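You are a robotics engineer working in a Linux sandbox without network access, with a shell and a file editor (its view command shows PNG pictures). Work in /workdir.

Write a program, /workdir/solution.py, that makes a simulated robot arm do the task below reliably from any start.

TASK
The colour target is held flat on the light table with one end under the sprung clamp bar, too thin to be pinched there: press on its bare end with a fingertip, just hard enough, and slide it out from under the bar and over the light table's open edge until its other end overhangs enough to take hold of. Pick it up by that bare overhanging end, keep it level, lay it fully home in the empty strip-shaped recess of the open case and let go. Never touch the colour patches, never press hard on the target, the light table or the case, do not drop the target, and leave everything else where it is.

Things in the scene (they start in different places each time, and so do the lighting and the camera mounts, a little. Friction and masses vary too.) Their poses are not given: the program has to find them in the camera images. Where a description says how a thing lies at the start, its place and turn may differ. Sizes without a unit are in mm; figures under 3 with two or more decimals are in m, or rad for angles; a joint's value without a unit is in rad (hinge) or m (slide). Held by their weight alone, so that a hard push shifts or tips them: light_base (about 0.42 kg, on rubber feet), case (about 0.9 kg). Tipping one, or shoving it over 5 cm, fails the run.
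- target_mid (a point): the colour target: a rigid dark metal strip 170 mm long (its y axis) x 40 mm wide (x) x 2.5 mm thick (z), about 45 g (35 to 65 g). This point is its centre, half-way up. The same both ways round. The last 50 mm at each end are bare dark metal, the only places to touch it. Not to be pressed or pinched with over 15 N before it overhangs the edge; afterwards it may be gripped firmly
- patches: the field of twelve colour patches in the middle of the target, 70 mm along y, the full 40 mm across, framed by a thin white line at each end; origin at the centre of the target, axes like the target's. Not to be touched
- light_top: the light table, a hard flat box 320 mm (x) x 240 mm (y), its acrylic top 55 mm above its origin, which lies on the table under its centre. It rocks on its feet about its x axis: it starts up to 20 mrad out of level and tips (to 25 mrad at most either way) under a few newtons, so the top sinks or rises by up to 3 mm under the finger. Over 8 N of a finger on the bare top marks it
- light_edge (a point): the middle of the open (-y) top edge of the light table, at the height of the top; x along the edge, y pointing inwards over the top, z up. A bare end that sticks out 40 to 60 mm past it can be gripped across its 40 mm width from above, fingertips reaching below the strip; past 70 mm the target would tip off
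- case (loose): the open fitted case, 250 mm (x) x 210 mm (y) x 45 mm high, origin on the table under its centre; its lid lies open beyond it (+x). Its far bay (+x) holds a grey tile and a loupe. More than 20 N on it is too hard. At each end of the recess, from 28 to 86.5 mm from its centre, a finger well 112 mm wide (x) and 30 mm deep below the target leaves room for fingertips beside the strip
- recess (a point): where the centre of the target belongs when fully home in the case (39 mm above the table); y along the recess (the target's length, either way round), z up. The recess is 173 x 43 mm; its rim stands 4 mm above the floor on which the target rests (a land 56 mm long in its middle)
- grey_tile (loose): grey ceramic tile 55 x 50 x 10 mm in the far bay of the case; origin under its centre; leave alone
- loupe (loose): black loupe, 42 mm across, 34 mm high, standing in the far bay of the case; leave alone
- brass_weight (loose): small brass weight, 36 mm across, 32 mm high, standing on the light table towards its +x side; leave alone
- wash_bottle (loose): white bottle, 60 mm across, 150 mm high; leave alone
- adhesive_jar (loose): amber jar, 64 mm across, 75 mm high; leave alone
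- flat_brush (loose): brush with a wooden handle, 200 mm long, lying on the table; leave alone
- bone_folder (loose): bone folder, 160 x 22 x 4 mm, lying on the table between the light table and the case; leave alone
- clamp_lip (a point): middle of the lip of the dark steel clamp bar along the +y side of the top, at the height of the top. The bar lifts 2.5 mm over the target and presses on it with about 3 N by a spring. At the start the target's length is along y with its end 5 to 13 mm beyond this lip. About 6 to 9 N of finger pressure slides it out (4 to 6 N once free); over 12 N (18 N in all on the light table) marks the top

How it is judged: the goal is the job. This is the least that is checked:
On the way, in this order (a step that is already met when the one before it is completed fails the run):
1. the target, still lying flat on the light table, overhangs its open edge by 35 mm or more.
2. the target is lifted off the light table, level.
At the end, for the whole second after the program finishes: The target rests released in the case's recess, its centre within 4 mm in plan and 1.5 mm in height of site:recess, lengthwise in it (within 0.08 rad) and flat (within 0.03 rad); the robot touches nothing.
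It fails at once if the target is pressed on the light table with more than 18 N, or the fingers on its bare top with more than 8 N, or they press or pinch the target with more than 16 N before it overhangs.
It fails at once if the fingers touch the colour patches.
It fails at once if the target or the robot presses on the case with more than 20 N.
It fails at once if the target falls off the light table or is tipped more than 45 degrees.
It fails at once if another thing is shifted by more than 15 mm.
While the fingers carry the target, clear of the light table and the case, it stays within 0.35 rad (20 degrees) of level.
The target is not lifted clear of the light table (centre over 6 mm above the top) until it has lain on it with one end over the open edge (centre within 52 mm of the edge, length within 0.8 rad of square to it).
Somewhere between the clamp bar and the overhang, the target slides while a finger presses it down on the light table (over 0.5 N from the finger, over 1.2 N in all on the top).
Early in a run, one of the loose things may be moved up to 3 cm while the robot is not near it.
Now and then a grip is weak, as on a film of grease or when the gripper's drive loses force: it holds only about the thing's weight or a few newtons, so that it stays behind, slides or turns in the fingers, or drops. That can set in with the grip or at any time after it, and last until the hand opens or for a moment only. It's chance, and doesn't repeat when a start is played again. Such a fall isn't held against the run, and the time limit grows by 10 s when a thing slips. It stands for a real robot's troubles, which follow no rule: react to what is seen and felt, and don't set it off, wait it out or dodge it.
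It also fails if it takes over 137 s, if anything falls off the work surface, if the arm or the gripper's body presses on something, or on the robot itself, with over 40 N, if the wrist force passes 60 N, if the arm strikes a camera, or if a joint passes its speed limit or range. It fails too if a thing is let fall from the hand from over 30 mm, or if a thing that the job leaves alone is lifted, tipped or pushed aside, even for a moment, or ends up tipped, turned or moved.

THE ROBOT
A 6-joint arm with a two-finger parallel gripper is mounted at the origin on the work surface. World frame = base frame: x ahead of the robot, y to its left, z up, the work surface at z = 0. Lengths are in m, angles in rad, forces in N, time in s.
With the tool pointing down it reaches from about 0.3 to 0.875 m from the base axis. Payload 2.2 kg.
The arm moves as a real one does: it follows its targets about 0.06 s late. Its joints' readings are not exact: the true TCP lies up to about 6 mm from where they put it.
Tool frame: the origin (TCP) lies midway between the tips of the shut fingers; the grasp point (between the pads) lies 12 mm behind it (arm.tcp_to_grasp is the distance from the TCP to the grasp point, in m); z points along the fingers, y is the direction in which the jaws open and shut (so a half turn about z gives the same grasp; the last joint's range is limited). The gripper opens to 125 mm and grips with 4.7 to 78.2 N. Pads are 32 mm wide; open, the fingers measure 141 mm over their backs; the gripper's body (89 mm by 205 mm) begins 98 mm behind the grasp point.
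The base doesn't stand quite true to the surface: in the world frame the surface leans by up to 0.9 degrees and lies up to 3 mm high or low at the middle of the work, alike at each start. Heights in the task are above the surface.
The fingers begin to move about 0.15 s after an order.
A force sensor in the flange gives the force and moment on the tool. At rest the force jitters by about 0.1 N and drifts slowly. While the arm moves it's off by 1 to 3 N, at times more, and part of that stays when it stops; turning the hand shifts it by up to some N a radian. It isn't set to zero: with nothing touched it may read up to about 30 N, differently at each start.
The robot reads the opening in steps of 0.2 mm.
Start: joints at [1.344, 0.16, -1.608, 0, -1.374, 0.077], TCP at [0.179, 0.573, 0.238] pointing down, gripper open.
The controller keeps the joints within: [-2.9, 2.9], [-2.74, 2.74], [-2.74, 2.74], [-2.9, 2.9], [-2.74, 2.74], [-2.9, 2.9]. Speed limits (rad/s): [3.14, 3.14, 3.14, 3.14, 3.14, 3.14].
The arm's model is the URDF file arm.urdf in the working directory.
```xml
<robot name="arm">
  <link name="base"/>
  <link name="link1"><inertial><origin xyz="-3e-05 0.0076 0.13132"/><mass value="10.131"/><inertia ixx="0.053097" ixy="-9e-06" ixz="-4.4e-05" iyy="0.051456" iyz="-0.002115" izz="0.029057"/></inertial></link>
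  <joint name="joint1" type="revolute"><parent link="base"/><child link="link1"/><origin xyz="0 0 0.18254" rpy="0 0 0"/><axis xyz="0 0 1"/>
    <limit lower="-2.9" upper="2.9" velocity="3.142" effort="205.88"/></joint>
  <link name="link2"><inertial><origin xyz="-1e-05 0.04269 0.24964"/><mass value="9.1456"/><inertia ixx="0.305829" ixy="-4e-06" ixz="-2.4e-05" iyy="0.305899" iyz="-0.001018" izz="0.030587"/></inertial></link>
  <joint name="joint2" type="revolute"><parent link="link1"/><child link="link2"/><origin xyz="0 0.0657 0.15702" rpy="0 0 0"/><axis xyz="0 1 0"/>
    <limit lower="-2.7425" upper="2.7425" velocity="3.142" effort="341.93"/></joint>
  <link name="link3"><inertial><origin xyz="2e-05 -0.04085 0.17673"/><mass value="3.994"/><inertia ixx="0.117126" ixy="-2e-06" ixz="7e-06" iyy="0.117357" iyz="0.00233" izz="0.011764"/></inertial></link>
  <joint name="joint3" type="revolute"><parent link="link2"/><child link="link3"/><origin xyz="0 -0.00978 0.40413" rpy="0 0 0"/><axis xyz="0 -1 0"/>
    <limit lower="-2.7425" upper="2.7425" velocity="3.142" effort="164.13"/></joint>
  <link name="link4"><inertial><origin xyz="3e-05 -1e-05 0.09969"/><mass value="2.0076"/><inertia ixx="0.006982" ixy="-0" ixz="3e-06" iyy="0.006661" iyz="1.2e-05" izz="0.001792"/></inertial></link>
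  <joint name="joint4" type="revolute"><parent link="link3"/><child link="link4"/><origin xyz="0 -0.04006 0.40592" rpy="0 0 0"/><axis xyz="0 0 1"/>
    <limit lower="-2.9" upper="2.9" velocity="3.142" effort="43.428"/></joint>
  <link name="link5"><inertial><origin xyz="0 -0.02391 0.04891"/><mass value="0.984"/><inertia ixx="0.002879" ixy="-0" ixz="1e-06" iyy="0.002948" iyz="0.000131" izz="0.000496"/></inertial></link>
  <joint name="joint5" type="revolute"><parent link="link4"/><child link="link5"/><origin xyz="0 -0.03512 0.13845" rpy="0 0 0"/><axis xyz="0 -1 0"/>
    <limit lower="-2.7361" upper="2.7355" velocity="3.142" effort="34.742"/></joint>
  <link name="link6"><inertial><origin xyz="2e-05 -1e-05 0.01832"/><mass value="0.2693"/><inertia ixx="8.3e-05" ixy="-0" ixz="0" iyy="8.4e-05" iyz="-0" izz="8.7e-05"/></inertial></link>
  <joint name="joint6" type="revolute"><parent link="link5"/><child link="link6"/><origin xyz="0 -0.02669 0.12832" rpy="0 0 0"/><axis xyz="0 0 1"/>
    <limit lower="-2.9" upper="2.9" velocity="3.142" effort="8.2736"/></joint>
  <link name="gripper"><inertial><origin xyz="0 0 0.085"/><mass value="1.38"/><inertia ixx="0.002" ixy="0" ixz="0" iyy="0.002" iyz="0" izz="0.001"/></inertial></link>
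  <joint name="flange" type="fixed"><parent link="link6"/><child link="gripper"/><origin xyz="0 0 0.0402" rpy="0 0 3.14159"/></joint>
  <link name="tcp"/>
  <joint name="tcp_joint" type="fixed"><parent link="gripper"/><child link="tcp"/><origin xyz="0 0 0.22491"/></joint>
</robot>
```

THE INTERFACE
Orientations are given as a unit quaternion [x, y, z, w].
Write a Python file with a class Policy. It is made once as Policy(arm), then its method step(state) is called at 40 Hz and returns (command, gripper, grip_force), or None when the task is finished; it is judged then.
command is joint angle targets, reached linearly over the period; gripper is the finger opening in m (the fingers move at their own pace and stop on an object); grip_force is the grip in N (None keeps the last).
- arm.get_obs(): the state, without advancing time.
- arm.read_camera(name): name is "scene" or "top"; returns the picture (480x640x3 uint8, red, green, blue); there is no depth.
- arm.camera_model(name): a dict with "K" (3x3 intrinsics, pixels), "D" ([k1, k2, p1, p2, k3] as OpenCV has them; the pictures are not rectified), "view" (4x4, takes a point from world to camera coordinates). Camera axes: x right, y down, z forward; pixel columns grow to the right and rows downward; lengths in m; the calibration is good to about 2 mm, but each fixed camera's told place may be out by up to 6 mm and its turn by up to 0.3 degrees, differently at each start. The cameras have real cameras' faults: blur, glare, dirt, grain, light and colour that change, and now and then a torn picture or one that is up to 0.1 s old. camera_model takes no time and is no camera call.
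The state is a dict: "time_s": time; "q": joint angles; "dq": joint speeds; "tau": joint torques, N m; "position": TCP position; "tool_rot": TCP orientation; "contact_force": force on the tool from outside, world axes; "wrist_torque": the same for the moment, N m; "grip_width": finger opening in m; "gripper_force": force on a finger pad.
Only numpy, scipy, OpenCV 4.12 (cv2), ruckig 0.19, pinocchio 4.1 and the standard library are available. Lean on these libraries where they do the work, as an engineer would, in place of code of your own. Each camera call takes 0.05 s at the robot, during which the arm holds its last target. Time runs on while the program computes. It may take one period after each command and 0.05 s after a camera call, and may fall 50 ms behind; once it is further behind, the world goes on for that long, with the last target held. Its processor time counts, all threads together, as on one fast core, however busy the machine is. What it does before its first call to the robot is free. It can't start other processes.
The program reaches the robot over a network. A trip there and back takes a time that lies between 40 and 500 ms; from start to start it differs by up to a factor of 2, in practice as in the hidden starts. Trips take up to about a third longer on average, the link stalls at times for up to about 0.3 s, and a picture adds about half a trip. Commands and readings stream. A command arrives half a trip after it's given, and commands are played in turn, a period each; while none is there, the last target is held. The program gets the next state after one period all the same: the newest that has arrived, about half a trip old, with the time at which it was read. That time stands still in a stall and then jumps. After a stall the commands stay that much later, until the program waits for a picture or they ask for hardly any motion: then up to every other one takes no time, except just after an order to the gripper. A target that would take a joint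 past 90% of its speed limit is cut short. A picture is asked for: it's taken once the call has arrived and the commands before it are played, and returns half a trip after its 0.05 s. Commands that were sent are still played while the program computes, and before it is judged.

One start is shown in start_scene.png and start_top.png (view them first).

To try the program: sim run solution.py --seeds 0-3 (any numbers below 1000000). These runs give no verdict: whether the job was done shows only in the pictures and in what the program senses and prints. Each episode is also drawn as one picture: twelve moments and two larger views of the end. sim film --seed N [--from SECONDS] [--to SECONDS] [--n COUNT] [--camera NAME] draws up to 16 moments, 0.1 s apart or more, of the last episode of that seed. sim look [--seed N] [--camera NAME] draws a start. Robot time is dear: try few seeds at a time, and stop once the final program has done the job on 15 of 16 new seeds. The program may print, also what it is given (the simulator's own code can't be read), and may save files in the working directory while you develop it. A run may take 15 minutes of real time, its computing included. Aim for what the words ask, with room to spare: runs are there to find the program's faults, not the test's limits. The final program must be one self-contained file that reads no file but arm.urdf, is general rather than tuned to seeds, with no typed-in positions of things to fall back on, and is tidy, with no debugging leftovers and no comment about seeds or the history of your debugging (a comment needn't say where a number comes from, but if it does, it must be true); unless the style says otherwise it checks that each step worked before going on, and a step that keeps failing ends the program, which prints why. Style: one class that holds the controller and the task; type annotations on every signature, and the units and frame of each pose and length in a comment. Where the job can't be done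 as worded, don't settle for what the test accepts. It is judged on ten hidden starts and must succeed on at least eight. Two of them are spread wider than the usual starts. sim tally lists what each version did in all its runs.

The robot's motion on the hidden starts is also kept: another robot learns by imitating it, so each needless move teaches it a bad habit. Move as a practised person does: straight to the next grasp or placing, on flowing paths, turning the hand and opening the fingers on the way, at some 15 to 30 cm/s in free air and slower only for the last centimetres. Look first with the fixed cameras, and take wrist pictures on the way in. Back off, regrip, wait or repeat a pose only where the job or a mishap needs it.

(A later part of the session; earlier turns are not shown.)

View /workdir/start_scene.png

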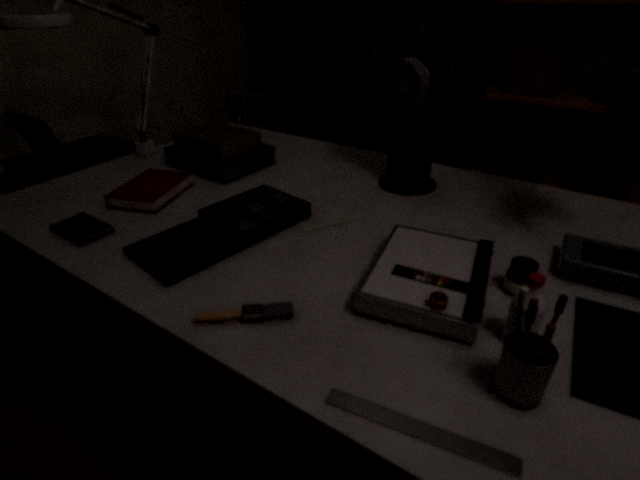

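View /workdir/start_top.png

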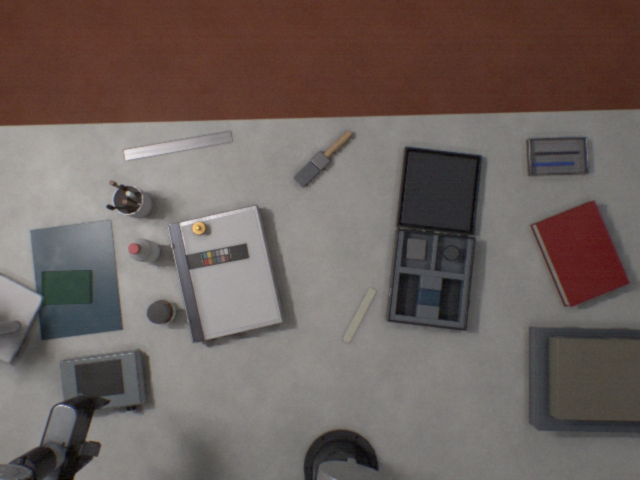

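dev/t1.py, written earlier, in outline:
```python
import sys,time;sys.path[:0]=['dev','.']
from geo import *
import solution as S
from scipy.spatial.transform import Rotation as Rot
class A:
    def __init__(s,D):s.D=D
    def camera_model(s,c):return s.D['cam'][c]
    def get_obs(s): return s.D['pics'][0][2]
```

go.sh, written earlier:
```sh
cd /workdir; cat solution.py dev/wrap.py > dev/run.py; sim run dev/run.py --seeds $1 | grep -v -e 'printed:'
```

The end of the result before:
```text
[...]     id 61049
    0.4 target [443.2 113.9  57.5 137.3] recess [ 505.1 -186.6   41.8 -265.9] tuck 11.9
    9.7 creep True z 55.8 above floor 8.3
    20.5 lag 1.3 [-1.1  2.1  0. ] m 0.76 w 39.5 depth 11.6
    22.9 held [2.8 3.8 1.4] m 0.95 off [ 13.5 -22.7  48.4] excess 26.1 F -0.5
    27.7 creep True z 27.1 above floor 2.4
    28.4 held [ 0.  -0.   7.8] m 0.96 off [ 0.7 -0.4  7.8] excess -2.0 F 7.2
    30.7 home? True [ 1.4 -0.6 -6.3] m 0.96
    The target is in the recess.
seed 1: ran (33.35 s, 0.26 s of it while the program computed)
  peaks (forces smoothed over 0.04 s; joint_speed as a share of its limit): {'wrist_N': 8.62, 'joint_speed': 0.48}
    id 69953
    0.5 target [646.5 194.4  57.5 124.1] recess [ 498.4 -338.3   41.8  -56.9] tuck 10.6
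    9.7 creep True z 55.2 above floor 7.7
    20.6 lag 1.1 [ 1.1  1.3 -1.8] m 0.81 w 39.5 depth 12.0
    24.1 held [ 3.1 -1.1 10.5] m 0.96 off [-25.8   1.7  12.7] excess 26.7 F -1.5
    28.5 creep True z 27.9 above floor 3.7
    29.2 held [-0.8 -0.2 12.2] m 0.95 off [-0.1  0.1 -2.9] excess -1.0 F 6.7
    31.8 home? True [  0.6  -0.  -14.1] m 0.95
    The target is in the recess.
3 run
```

```bash
cd /workdir; sim run solution.py --seeds 5000-5007 | grep -v printed:
```

```text
seed 5000: ran (28.8 s, 0.18 s of it while the program computed)
  peaks (forces smoothed over 0.04 s; joint_speed as a share of its limit): {'wrist_N': 8.39, 'joint_speed': 0.53}
    The target is in the recess.
seed 5001: ran (30.82 s, 0.19 s of it while the program computed)
  peaks (forces smoothed over 0.04 s; joint_speed as a share of its limit): {'wrist_N': 9.05, 'joint_speed': 0.49}
    The target is in the recess.
seed 5002: ran (32.9 s, 0.17 s of it while the program computed)
  peaks (forces smoothed over 0.04 s; joint_speed as a share of its limit): {'wrist_N': 8.33, 'joint_speed': 0.53}
    The target is in the recess.
seed 5003: ran (30.2 s, 0.17 s of it while the program computed)
  peaks (forces smoothed over 0.04 s; joint_speed as a share of its limit): {'wrist_N': 8.57, 'joint_speed': 0.5}
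    The target is in the recess.
seed 5004: ran (32.01 s, 0.21 s of it while the program computed)
  peaks (forces smoothed over 0.04 s; joint_speed as a share of its limit): {'wrist_N': 8.17, 'joint_speed': 0.5}
    The target is in the recess.
seed 5005: ran (33.68 s, 0.18 s of it while the program computed)
  peaks (forces smoothed over 0.04 s; joint_speed as a share of its limit): {'wrist_N': 8.62, 'joint_speed': 0.53}
    The grip is weak or the target has turned in it; gripping again.
    The target is in the recess.
seed 5006: ran (31.5 s, 0.19 s of it while the program computed)
  peaks (forces smoothed over 0.04 s; joint_speed as a share of its limit): {'wrist_N': 8.61, 'joint_speed': 0.5}
    The target is in the recess.
seed 5007: ran (28.57 s, 0.2 s of it while the program computed)
  peaks (forces smoothed over 0.04 s; joint_speed as a share of its limit): {'wrist_N': 9.09, 'joint_speed': 0.49}
    The target is in the recess.
seed 5000 drawn, picture: /workdir/pics/film_60_5000.png
seed 5001 drawn, picture: /workdir/pics/film_60_5001.png
seed 5002 drawn, picture: /workdir/pics/film_60_5002.png
seed 5003 drawn, picture: /workdir/pics/film_60_5003.png
seed 5004 drawn, picture: /workdir/pics/film_60_5004.png
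seed 5005 drawn, picture: /workdir/pics/film_60_5005.png
seed 5006 drawn, picture: /workdir/pics/film_60_5006.png
seed 5007 drawn, picture: /workdir/pics/film_60_5007.png
8 run
```

```bash
cd /workdir; sim run solution.py --seeds 5008-5015 | grep -v -e printed: -e drawn; sim film --seed 5005 --from 17 --to 25 --n 12; python3 - <<'E'
import cv2,glob,numpy as np
T=[]
for s in range(5000,5016):
    a=cv2.imread(glob.glob('pics/film_*_%d.png'%s)[0])[675+95:675+345,130:560];a=cv2.resize(a,None,fx=1.15,fy=1.15);cv2.putText(a,str(s),(4,18),0,.6,(0,0,255),2);T.append(a)
cv2.imwrite('dev/v.png',np.vstack([np.hstack(T[i:i+4]) for i in(0,4,8,12)]))
E
sim tally | tail -8
```

View /workdir/dev/v.png

```text
seed 5008: ran (32.87 s, 0.17 s of it while the program computed)
  peaks (forces smoothed over 0.04 s; joint_speed as a share of its limit): {'wrist_N': 9.25, 'joint_speed': 0.48}
    The target is in the recess.
seed 5009: ran (37.09 s, 0.16 s of it while the program computed)
  peaks (forces smoothed over 0.04 s; joint_speed as a share of its limit): {'wrist_N': 8.38, 'joint_speed': 0.51}
    The target did not follow the finger; pressing again.
    The target is in the recess.
seed 5010: ran (32.91 s, 0.18 s of it while the program computed)
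  peaks (forces smoothed over 0.04 s; joint_speed as a share of its limit): {'wrist_N': 9.05, 'joint_speed': 0.49}
    The target has stayed behind; gripping again.
    The target is in the recess.
seed 5011: ran (32.21 s, 0.18 s of it while the program computed)
  peaks (forces smoothed over 0.04 s; joint_speed as a share of its limit): {'wrist_N': 8.42, 'joint_speed': 0.51}
    The target is in the recess.
seed 5012: ran (33.61 s, 0.18 s of it while the program computed)
  peaks (forces smoothed over 0.04 s; joint_speed as a share of its limit): {'wrist_N': 9.77, 'joint_speed': 0.52}
    The target is in the recess.
seed 5013: ran (28.47 s, 0.18 s of it while the program computed)
  peaks (forces smoothed over 0.04 s; joint_speed as a share of its limit): {'wrist_N': 8.35, 'joint_speed': 0.54}
    The target is in the recess.
seed 5014: ran (34.93 s, 0.18 s of it while the program computed)
  peaks (forces smoothed over 0.04 s; joint_speed as a share of its limit): {'wrist_N': 9.73, 'joint_speed': 0.5}
    The grip is weak or the target has turned in it; gripping again.
    The target is in the recess.
seed 5015: ran (28.05 s, 0.17 s of it while the program computed)
  peaks (forces smoothed over 0.04 s; joint_speed as a share of its limit): {'wrist_N': 8.49, 'joint_speed': 0.55}
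    The target is in the recess.
8 run
picture: /workdir/pics/part_3_5005.png
version 8, dev/run.py: 6 runs, on seeds 103,117,119,121,138-139; peak wrist force 9 N, highest fall 0 mm, largest shift of a thing to be left alone 2 mm
version 9, dev/runi.py: 4 runs, on seeds 0-3; peak wrist force 10 N, highest fall 48 mm, largest shift of a thing to be left alone 1 mm
version 10, dev/runi.py: 4 runs, on seeds 0,2-3,117; peak wrist force 10 N, highest fall 18 mm, largest shift of a thing to be left alone 41 mm
version 11, dev/run.py: 6 runs, on seeds 203,209,212,222,243; peak wrist force 10 N, highest fall 0 mm, largest shift of a thing to be left alone 1 mm
version 12, dev/runi.py: 2 runs, on seeds 3,117; peak wrist force 42 N, highest fall 16 mm, largest shift of a thing to be left alone 2 mm
version 13, dev/runi.py: 4 runs, on seeds 0,2-3,117; peak wrist force 15 N, highest fall 22 mm, largest shift of a thing to be left alone 2 mm
version 14, dev/runi.py: 3 runs, on seeds 1,3,103; peak wrist force 12 N, highest fall 11 mm, largest shift of a thing to be left alone 2 mm
version 15, solution.py as it stands: 16 runs, on seeds 5000-5015; peak wrist force 10 N, highest fall 0 mm, largest shift of a thing to be left alone 4 mm
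```

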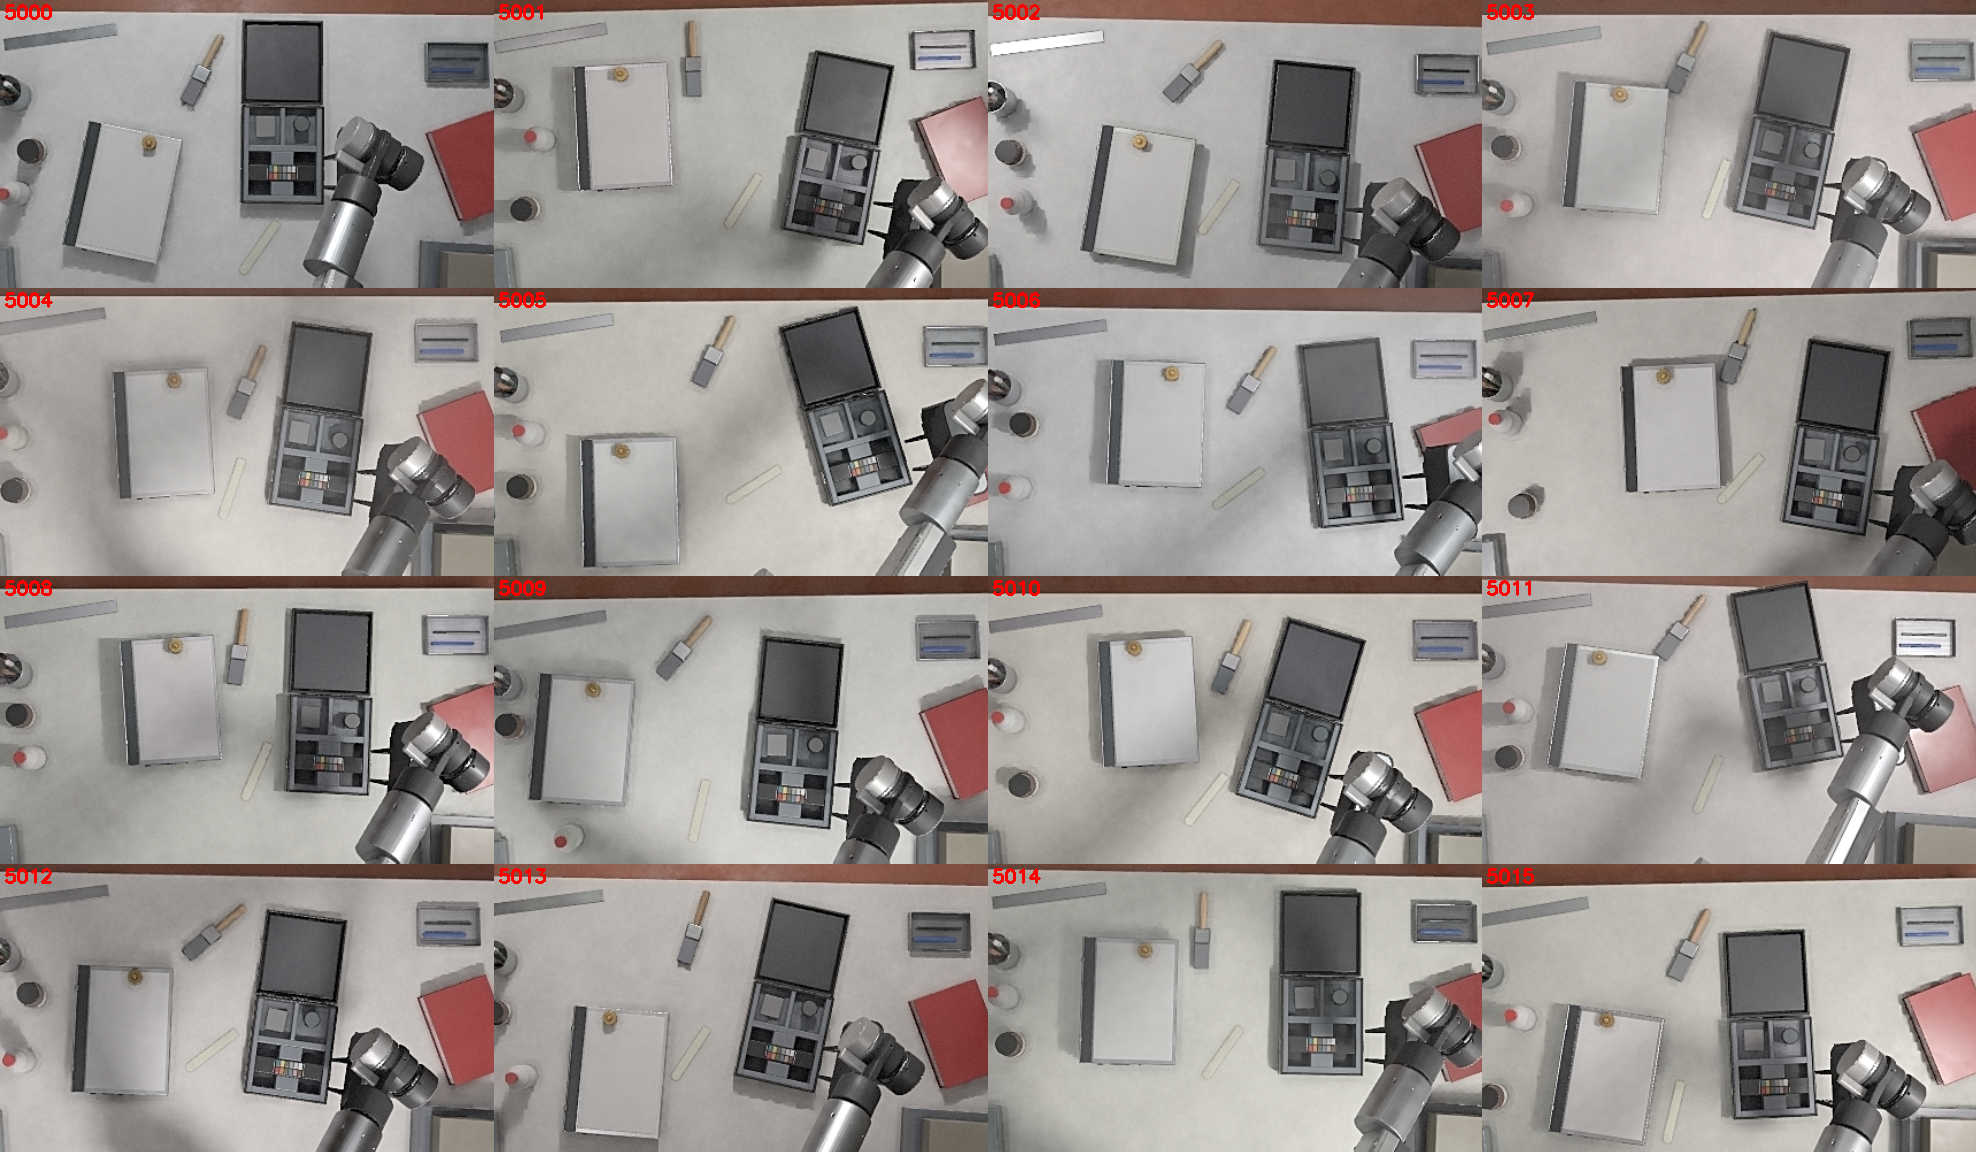

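View /workdir/pics/part_3_5005.png

```bash
cd /workdir; bash dev/go.sh 5009,5005,5014 | grep -v drawn
```

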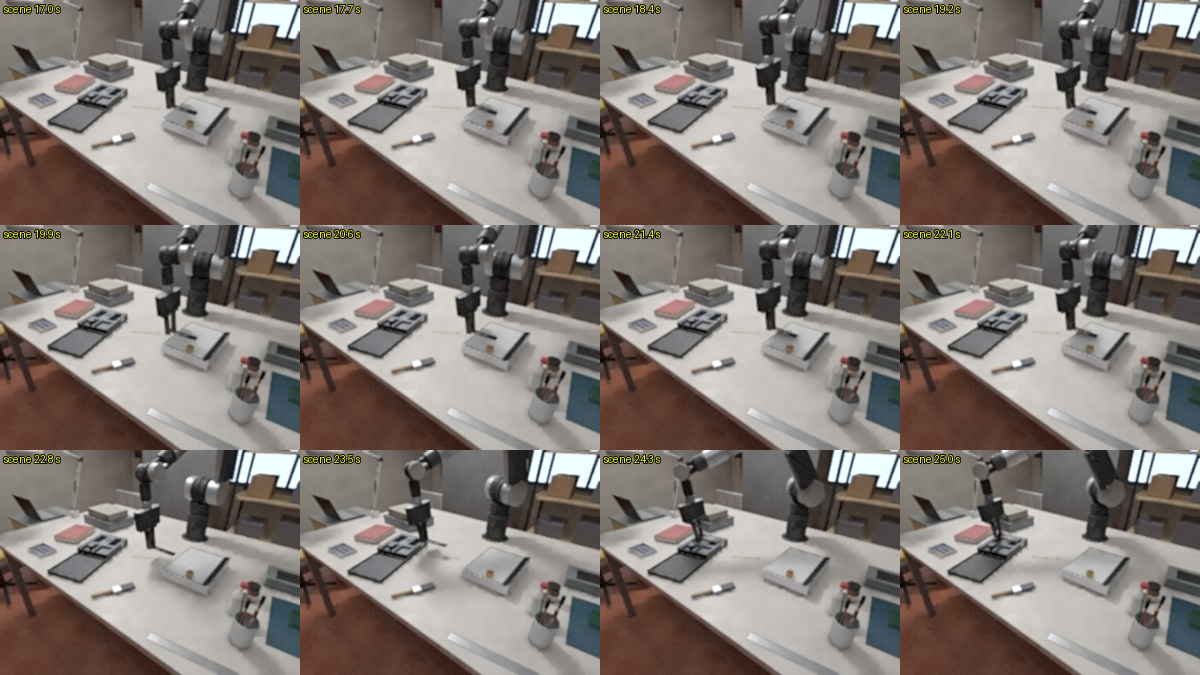

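```text
seed 5009: ran (37.02 s, 0.26 s of it while the program computed)
  peaks (forces smoothed over 0.04 s; joint_speed as a share of its limit): {'wrist_N': 8.39, 'joint_speed': 0.51}
    id 61583
    0.3 target [530.4 343.4  57.5 -87.5] recess [ 430.  -203.1   41.8 -121.7] tuck 14.4
    4.1 offs [-0.8 -3.7] [0.2 6.9] pitch -9 q 0.85 1.00
    8.4 creep True z 55.0 above floor 7.5
    9.4 drag True F min/med/max [3.6 6.2 8.8]
    10.1 slip [ -0.7   1.8  -4.5 -15.8] q 0.90 over -39.9
    13.4 drag True F min/med/max [4.2 6.1 8.7]
    14.2 slip [  0.1   8.4  -0.6 -10.1] q 0.80 over 44.6
    The target did not follow the finger; pressing again.
    16.1 offs [5.4 7.6] [3.1 7.2] pitch 2 q 0.85 1.00
    19.3 creep True z 57.3 above floor 9.1
    20.0 drag True F min/med/max [4.  6.2 7.4]
    20.6 slip [-0.8  0.9 -1.1 25. ] q 0.90 over 53.0
    20.6 drag True F min/med/max [0. 0. 0.]
    21.3 slip [ 1.   1.4 -2.6 17.6] q 0.85 over 53.0
    26.4 lag None [ 22.1 -10.  -89.5] m 0.38 w 39.5 depth 12.8
    29.4 held [ -0.5 -13.3  10. ] m 0.94 off [ -0.3 -13.7   7.3] excess 27.8 F -0.5
    32.9 creep True z 27.7 above floor 4.3
    33.3 held [-0.1 -0.6  6.6] m 0.92 off [ 0.6 -0.4 -3.5] excess -0.2 F 6.9
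    35.5 home? True [  1.2  -0.6 -11.7] m 0.94
    The target is in the recess.
seed 5005: ran (28.86 s, 0.27 s of it while the program computed)
  peaks (forces smoothed over 0.04 s; joint_speed as a share of its limit): {'wrist_N': 8.56, 'joint_speed': 0.53}
    id 71532
    0.4 target [430.7 231.2  57.5  80.5] recess [ 509.3 -371.    41.8  263.8] tuck 11.4
    4.0 offs [-3.6  2.3] [-14.   -6.9] pitch 14 q 0.95 1.00
    7.9 creep True z 55.7 above floor 8.2
    9.0 drag True F min/med/max [3.9 6.5 8.9]
    9.7 slip [  2.    3.2  -6.7 -25. ] q 0.95 over -37.1
    12.8 drag True F min/med/max [4.7 5.3 7. ]
    13.4 slip [  1.4  -0.5  -4.2 -11.8] q 0.85 over 53.0
    18.3 lag None [ 20.3 -12.7 -14.9] m 0.54 w 39.5 depth 11.7
    21.5 held [ 1.7 -0.9 18.8] m 0.82 off [ 1.2 -1.  19.2] excess 26.3 F -1.4
    24.8 creep True z 27.5 above floor 3.0
    25.3 held [-1.3 -0.2 21.8] m 0.83 off [-0.2 -0.3  3.4] excess -1.7 F 7.0
    27.3 home? True [ 0.5 -0.8 -8.5] m 0.89
    The target is in the recess.
seed 5014: ran (34.99 s, 0.24 s of it while the program computed)
  peaks (forces smoothed over 0.04 s; joint_speed as a share of its limit): {'wrist_N': 9.73, 'joint_speed': 0.5}
    id 49491
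    0.5 target [608.9 209.   57.5  46.6] recess [ 494.6 -297.3   41.8   -3.8] tuck 10.8
    4.6 offs [-0.6  1.4] [-4.7  2.6] pitch 10 q 1.00 0.96
    9.1 creep True z 55.4 above floor 7.9
    10.1 drag True F min/med/max [3.5 6.7 9.5]
    10.9 slip [  2.7   1.   -7.5 -25. ] q 0.85 over -36.6
    14.0 drag True F min/med/max [5.3 6.6 8.9]
    14.7 slip [ 1.5 -1.  -0.3  3. ] q 0.80 over 53.0
    19.7 lag 13.9 [20.5 -9.7 65.3] m 0.56 w 39.5 depth 12.3
    The grip is weak or the target has turned in it; gripping again.
    24.0 lag None [21.4 -8.8 36.5] m 0.53 w 39.5 depth 12.3
    27.0 held [ 0.1 -3.9 14.5] m 0.94 off [ 0.3 -4.  10.3] excess 26.9 F -0.0
    30.5 creep True z 28.4 above floor 4.5
    31.1 held [-1.2 -0.5 12.8] m 0.93 off [-0.2 -0.5 -1.3] excess -0.0 F 6.6
    33.4 home? True [  0.5  -0.5 -17.4] m 0.95
    The target is in the recess.
3 run
```

```bash
cd /workdir; cat > dev/t7.py <<'E'
import sys;sys.path[:0]=['dev','.']
from t1 import *
T=[]
for id,ii in ((61583,(1,2,3,4)),(71532,(3,4)),(49491,(3,4))):
    D=pickle.load(open('data/r_%05d.pkl'%id,'rb'));P=S.Policy(A(D))
    for i in ii:
        c,im,o,g=D['pics'][i];T.append(draw(P,c,cv2.GaussianBlur(im,(0,0),.5),[],g+[0,.05 if g[3]>1 else -.06,0,0],48,5))
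cv2.imwrite('dev/v2.png',np.vstack([np.hstack(T[i:i+4]) for i in(0,4)]))
E
python3 dev/t7.py; ls data | wc -l
```

View /workdir/dev/v2.png

```text
28
```

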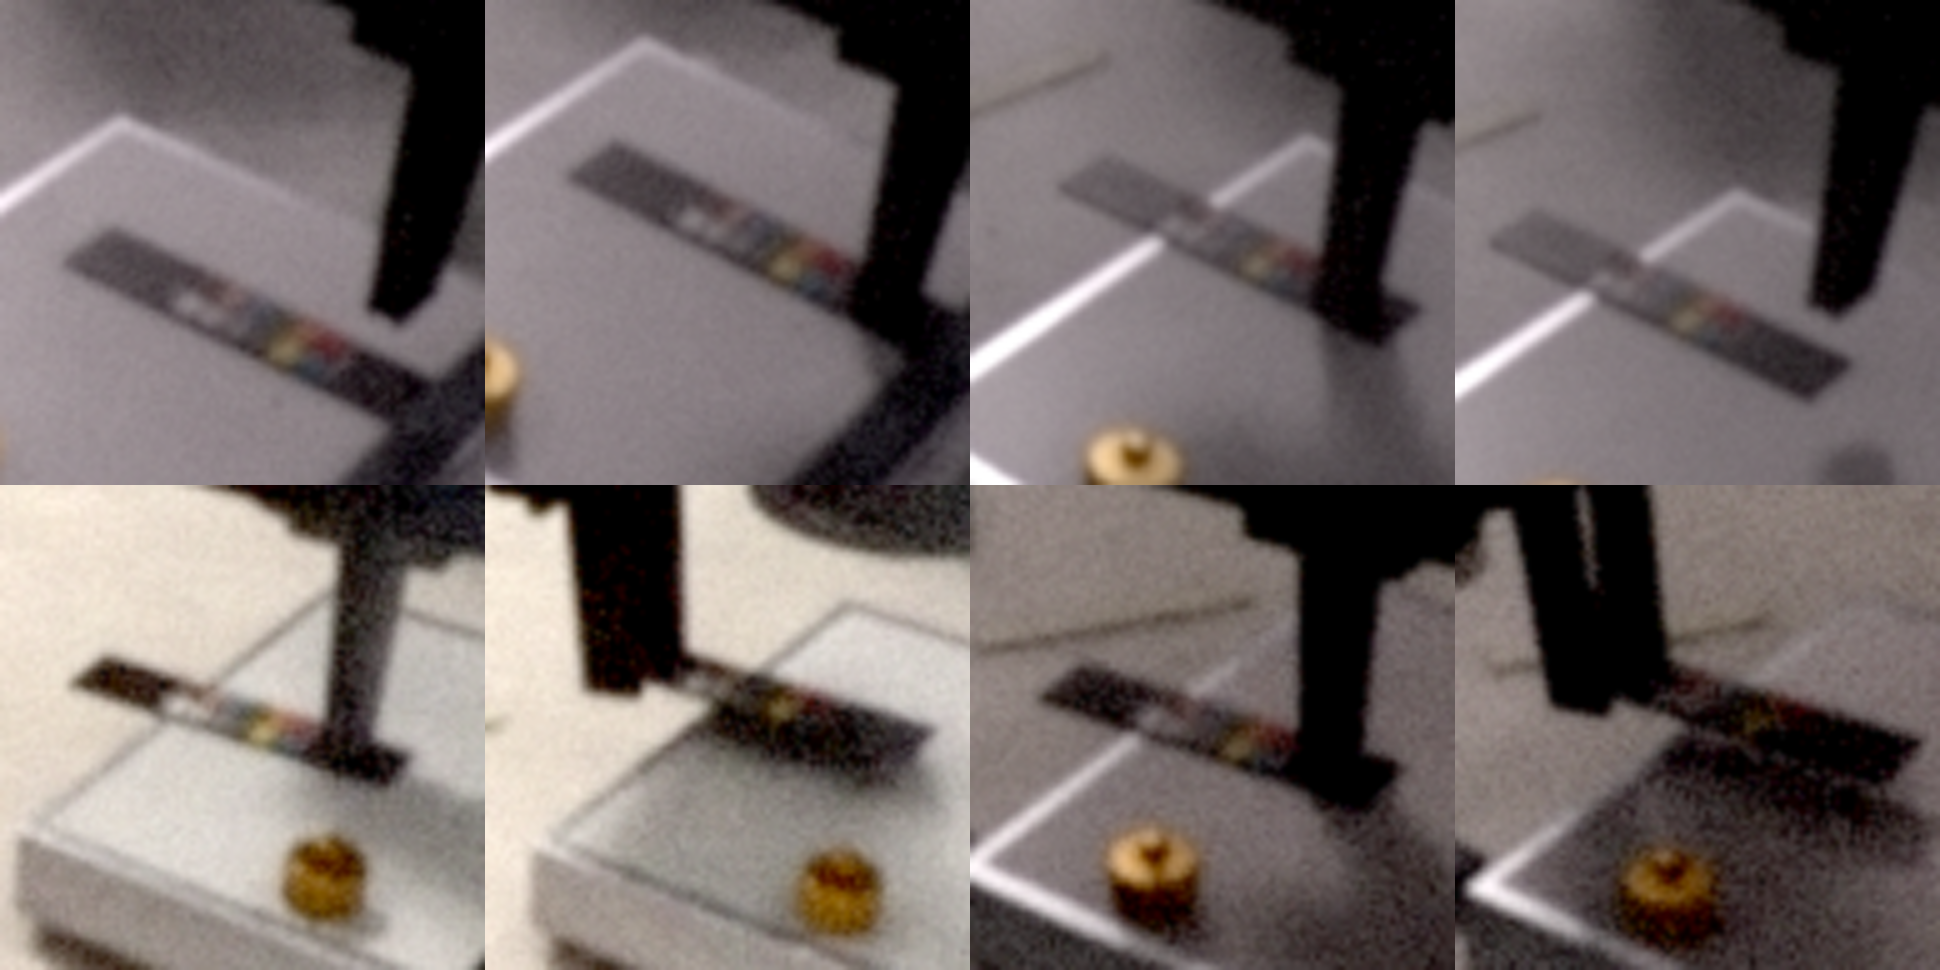

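```bash
cd /workdir; cat > dev/t8.py <<'E'
import sys;sys.path[:0]=['dev','.']
from t1 import *
sm=lambda im:cv2.GaussianBlur(im.astype(np.float32),(0,0),.6)
np.set_printoptions(precision=1)
W=float(sys.argv[1])
def chroma(p):
    p=p/p.reshape(-1,3).mean(0)*p.mean() if 0 else p
    loc=cv2.blur(p,(61,61))+1;p=p*(loc.mean(2,keepdims=True)/loc)
    return cv2.GaussianBlur(p-(1-W)*p.mean(2,keepdims=True),(0,0),.7)
for f in sorted(glob.glob('data/r_*')):
    D=pickle.load(open(f,'rb'));P=S.Policy(A(D));p0=sm(D['pics'][0][1])
    t,l,q=P.find_clamped_target(p0);P.target,P.lip=t,l;P.patches=P.patch_texture('top',chroma(p0),t)
    out=f[7:12]
    sc=[p for p in D['pics'] if p[0]=='scene'][:4]
    for k,(c,im,o,g) in enumerate(sc):
        pic=sm(im)
        if k==0:
            s,pi,q=P.find_rocked_target(P.to_grey(pic),.04);P.offset['scene']=(s-t)*S.FLAT;e=s
        elif k<3:
            if k==1: g1=g.copy();base=t+.011*np.array([np.sin(l[3]),-np.cos(l[3]),0,0])
            P.target=base+(g-g1)*S.FLAT;s,pi,q=P.find_rocked_target(P.to_grey(pic),.03);e=P.rocked(P.target+P.target_shift(),pi)
        else:
            if g[3]<1: continue
            e=P.rocked(P.target+P.target_shift(),pi)+(.068-.0575+.012)*S.UP;s=e
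        p,m=P.find_patches('scene',chroma(pic),e,(.03,.03),.12)
        out+=' | '+('e%5.1f '%(P.relative(e,s)[1]*1e3) if 0<k<3 else '')+'p%5.1f %5.1f m%.2f'%(*(P.relative(e,p)[:2]*1e3),m)
    print(out)
E
python3 dev/t8.py 0.0; echo; python3 dev/t8.py 0.25
```

```text
28397 | p  1.3   0.6 m0.85 | e  2.8 p  3.3   3.6 m0.83 | e  1.1 p  3.2   1.5 m0.81 | p  2.2  -1.1 m0.84
32713 | p  0.6   0.8 m0.80 | e  2.7 p -0.0   2.5 m0.76 | e -0.2 p -2.5  -0.9 m0.76 | p -8.5  -2.5 m0.53
33116 | p -0.6  -1.9 m0.55 | e  0.6 p  1.1  -0.2 m0.47 | e -1.4 p -3.3  -2.8 m0.47 | p -2.5  -4.8 m0.60
43450 | p  1.0  -0.1 m0.89 | e  0.9 p  3.3   1.5 m0.89 | e -2.2 p -0.1  -1.4 m0.87 | p -6.2  -3.2 m0.88
45814 | p  0.3  -0.0 m0.86 | e  0.0 p  2.4   0.2 m0.86 | e -0.9 p  1.3  -0.7 m0.83 | p -2.2  -1.5 m0.83
45877 | p  1.9   1.2 m0.83 | e -0.6 p  3.9   0.6 m0.73 | e -2.5 p  0.7  -3.5 m0.58 | p -1.2  -5.2 m0.72
49491 | p -0.0   0.0 m0.83 | e  1.0 p  1.8   1.0 m0.82 | e -1.0 p  1.8  -0.7 m0.77 | p -1.4  -2.4 m0.68
50223 | p -6.5  -1.2 m0.64 | e  0.6 p  0.3  -0.5 m0.65 | e -4.3 p -2.2  -3.1 m0.68 | p -4.8  -2.8 m0.68
52006 | p  0.9   1.1 m0.77 | e  2.5 p  1.5   3.6 m0.76 | e -0.5 p  0.0   0.3 m0.69 | p  2.5   0.4 m0.74
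61049 | p  0.6  -0.1 m0.78 | e  4.5 p  2.7   4.0 m0.74 | e  3.9 p  3.2   2.7 m0.71 | p  3.7   4.3 m0.70
61583 | p -0.1  -0.6 m0.89 | e  1.7 p  0.3   1.9 m0.88 | e  8.8 p  0.5  -0.4 m0.84
67841 | p  1.6  -0.6 m0.81 | e -0.1 p  3.8   0.2 m0.75 | e -1.2 p  2.0  -3.3 m0.70 | p  0.4  -4.1 m0.72
69178 | p  5.1   1.6 m0.61 | e  3.9 p  5.3   4.2 m0.60 | e -1.2 p  4.0   1.2 m0.61 | p  2.0   0.9 m0.71
69953 | p  1.4   0.1 m0.91 | e  2.6 p  3.0   2.4 m0.90 | e  2.7 p  2.3   2.1 m0.88 | p  1.7   0.7 m0.88
70865 | p  1.7   0.9 m0.82 | e  1.2 p  2.6   2.7 m0.81 | e -1.2 p  0.3  -1.4 m0.76 | p  7.1   2.2 m0.75
71532 | p  1.4   1.3 m0.83 | e  3.3 p  2.9   4.9 m0.81 | e -0.5 p  1.4   1.6 m0.76 | p  3.3   2.3 m0.74
74958 | p  1.0   2.6 m0.72 | e  3.5 p  1.7   7.2 m0.60 | e  1.6 p  2.2   0.0 m0.45 | p 10.0   7.3 m0.71
76882 | p -0.4   0.5 m0.72 | e  2.2 p  2.0   3.3 m0.74 | e -2.9 p  0.1  -1.6 m0.67 | p  3.4  -0.8 m0.69

28397 | p  1.3   0.8 m0.81 | e  2.8 p  2.9   3.7 m0.80 | e  1.1 p  2.4   1.5 m0.78 | p  0.5  -1.6 m0.80
32713 | p  0.3   0.8 m0.76 | e  2.7 p  1.2   3.2 m0.69 | e -0.2 p -0.4  -0.2 m0.72 | p 22.0 -11.1 m0.21
33116 | p -0.4  -1.1 m0.52 | e  0.6 p  1.7   0.1 m0.50 | e -1.4 p -1.5  -3.6 m0.43 | p -4.1  -4.4 m0.53
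43450 | p  0.5  -0.3 m0.86 | e  0.9 p  2.3   1.3 m0.85 | e -2.2 p -1.2  -1.6 m0.82 | p -7.3  -3.8 m0.81
45814 | p  1.2  -0.0 m0.81 | e  0.0 p  3.0   0.1 m0.80 | e -0.9 p  0.8  -0.9 m0.78 | p -2.8  -1.5 m0.78
45877 | p  1.1   0.6 m0.80 | e -0.6 p  1.8  -0.5 m0.70 | e -2.5 p -0.6  -3.0 m0.62 | p -2.3  -5.1 m0.71
49491 | p  0.6   0.4 m0.79 | e  1.0 p  1.0   0.9 m0.77 | e -1.0 p  1.1  -1.0 m0.71 | p  0.1  -1.9 m0.53
50223 | p  0.7   0.1 m0.64 | e  0.6 p  1.7   0.6 m0.61 | e -4.3 p -0.4  -2.3 m0.61 | p -5.4  -2.3 m0.65
52006 | p  1.0   0.6 m0.75 | e  2.5 p  1.4   3.0 m0.73 | e -0.5 p -0.4  -0.2 m0.67 | p  2.0   0.0 m0.68
61049 | p  0.5  -0.2 m0.67 | e  4.5 p  2.9   4.4 m0.63 | e  3.9 p  2.2   3.0 m0.62 | p  1.9   3.9 m0.65
61583 | p -0.4  -0.7 m0.83 | e  1.7 p -0.3   2.0 m0.83 | e  8.8 p -0.1  -0.5 m0.71
67841 | p  0.1  -0.9 m0.72 | e -0.1 p  1.4  -0.2 m0.61 | e -1.2 p -1.1  -2.7 m0.60 | p -0.8  -3.5 m0.61
69178 | p  1.9   1.7 m0.61 | e  3.9 p  1.9   3.8 m0.63 | e -1.2 p  0.9   0.9 m0.62 | p  2.0   1.3 m0.68
69953 | p  0.6  -0.0 m0.85 | e  2.6 p  2.2   2.2 m0.84 | e  2.7 p  1.1   2.0 m0.81 | p  1.0   0.7 m0.82
70865 | p  1.5   0.6 m0.75 | e  1.2 p  2.0   2.3 m0.74 | e -1.2 p -0.2  -1.4 m0.68 | p  5.9   1.7 m0.66
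71532 | p  1.0   0.7 m0.76 | e  3.3 p  2.7   4.5 m0.73 | e -0.5 p  0.9   1.0 m0.70 | p  4.1   1.5 m0.59
74958 | p  0.6   3.0 m0.66 | e  3.5 p  1.5   6.5 m0.52 | e  1.6 p  0.6   0.6 m0.48 | p  6.2   6.0 m0.64
76882 | p  0.7   1.2 m0.67 | e  2.2 p  1.7   3.3 m0.66 | e -2.9 p  0.0  -1.4 m0.58 | p  1.8  -0.9 m0.52
```

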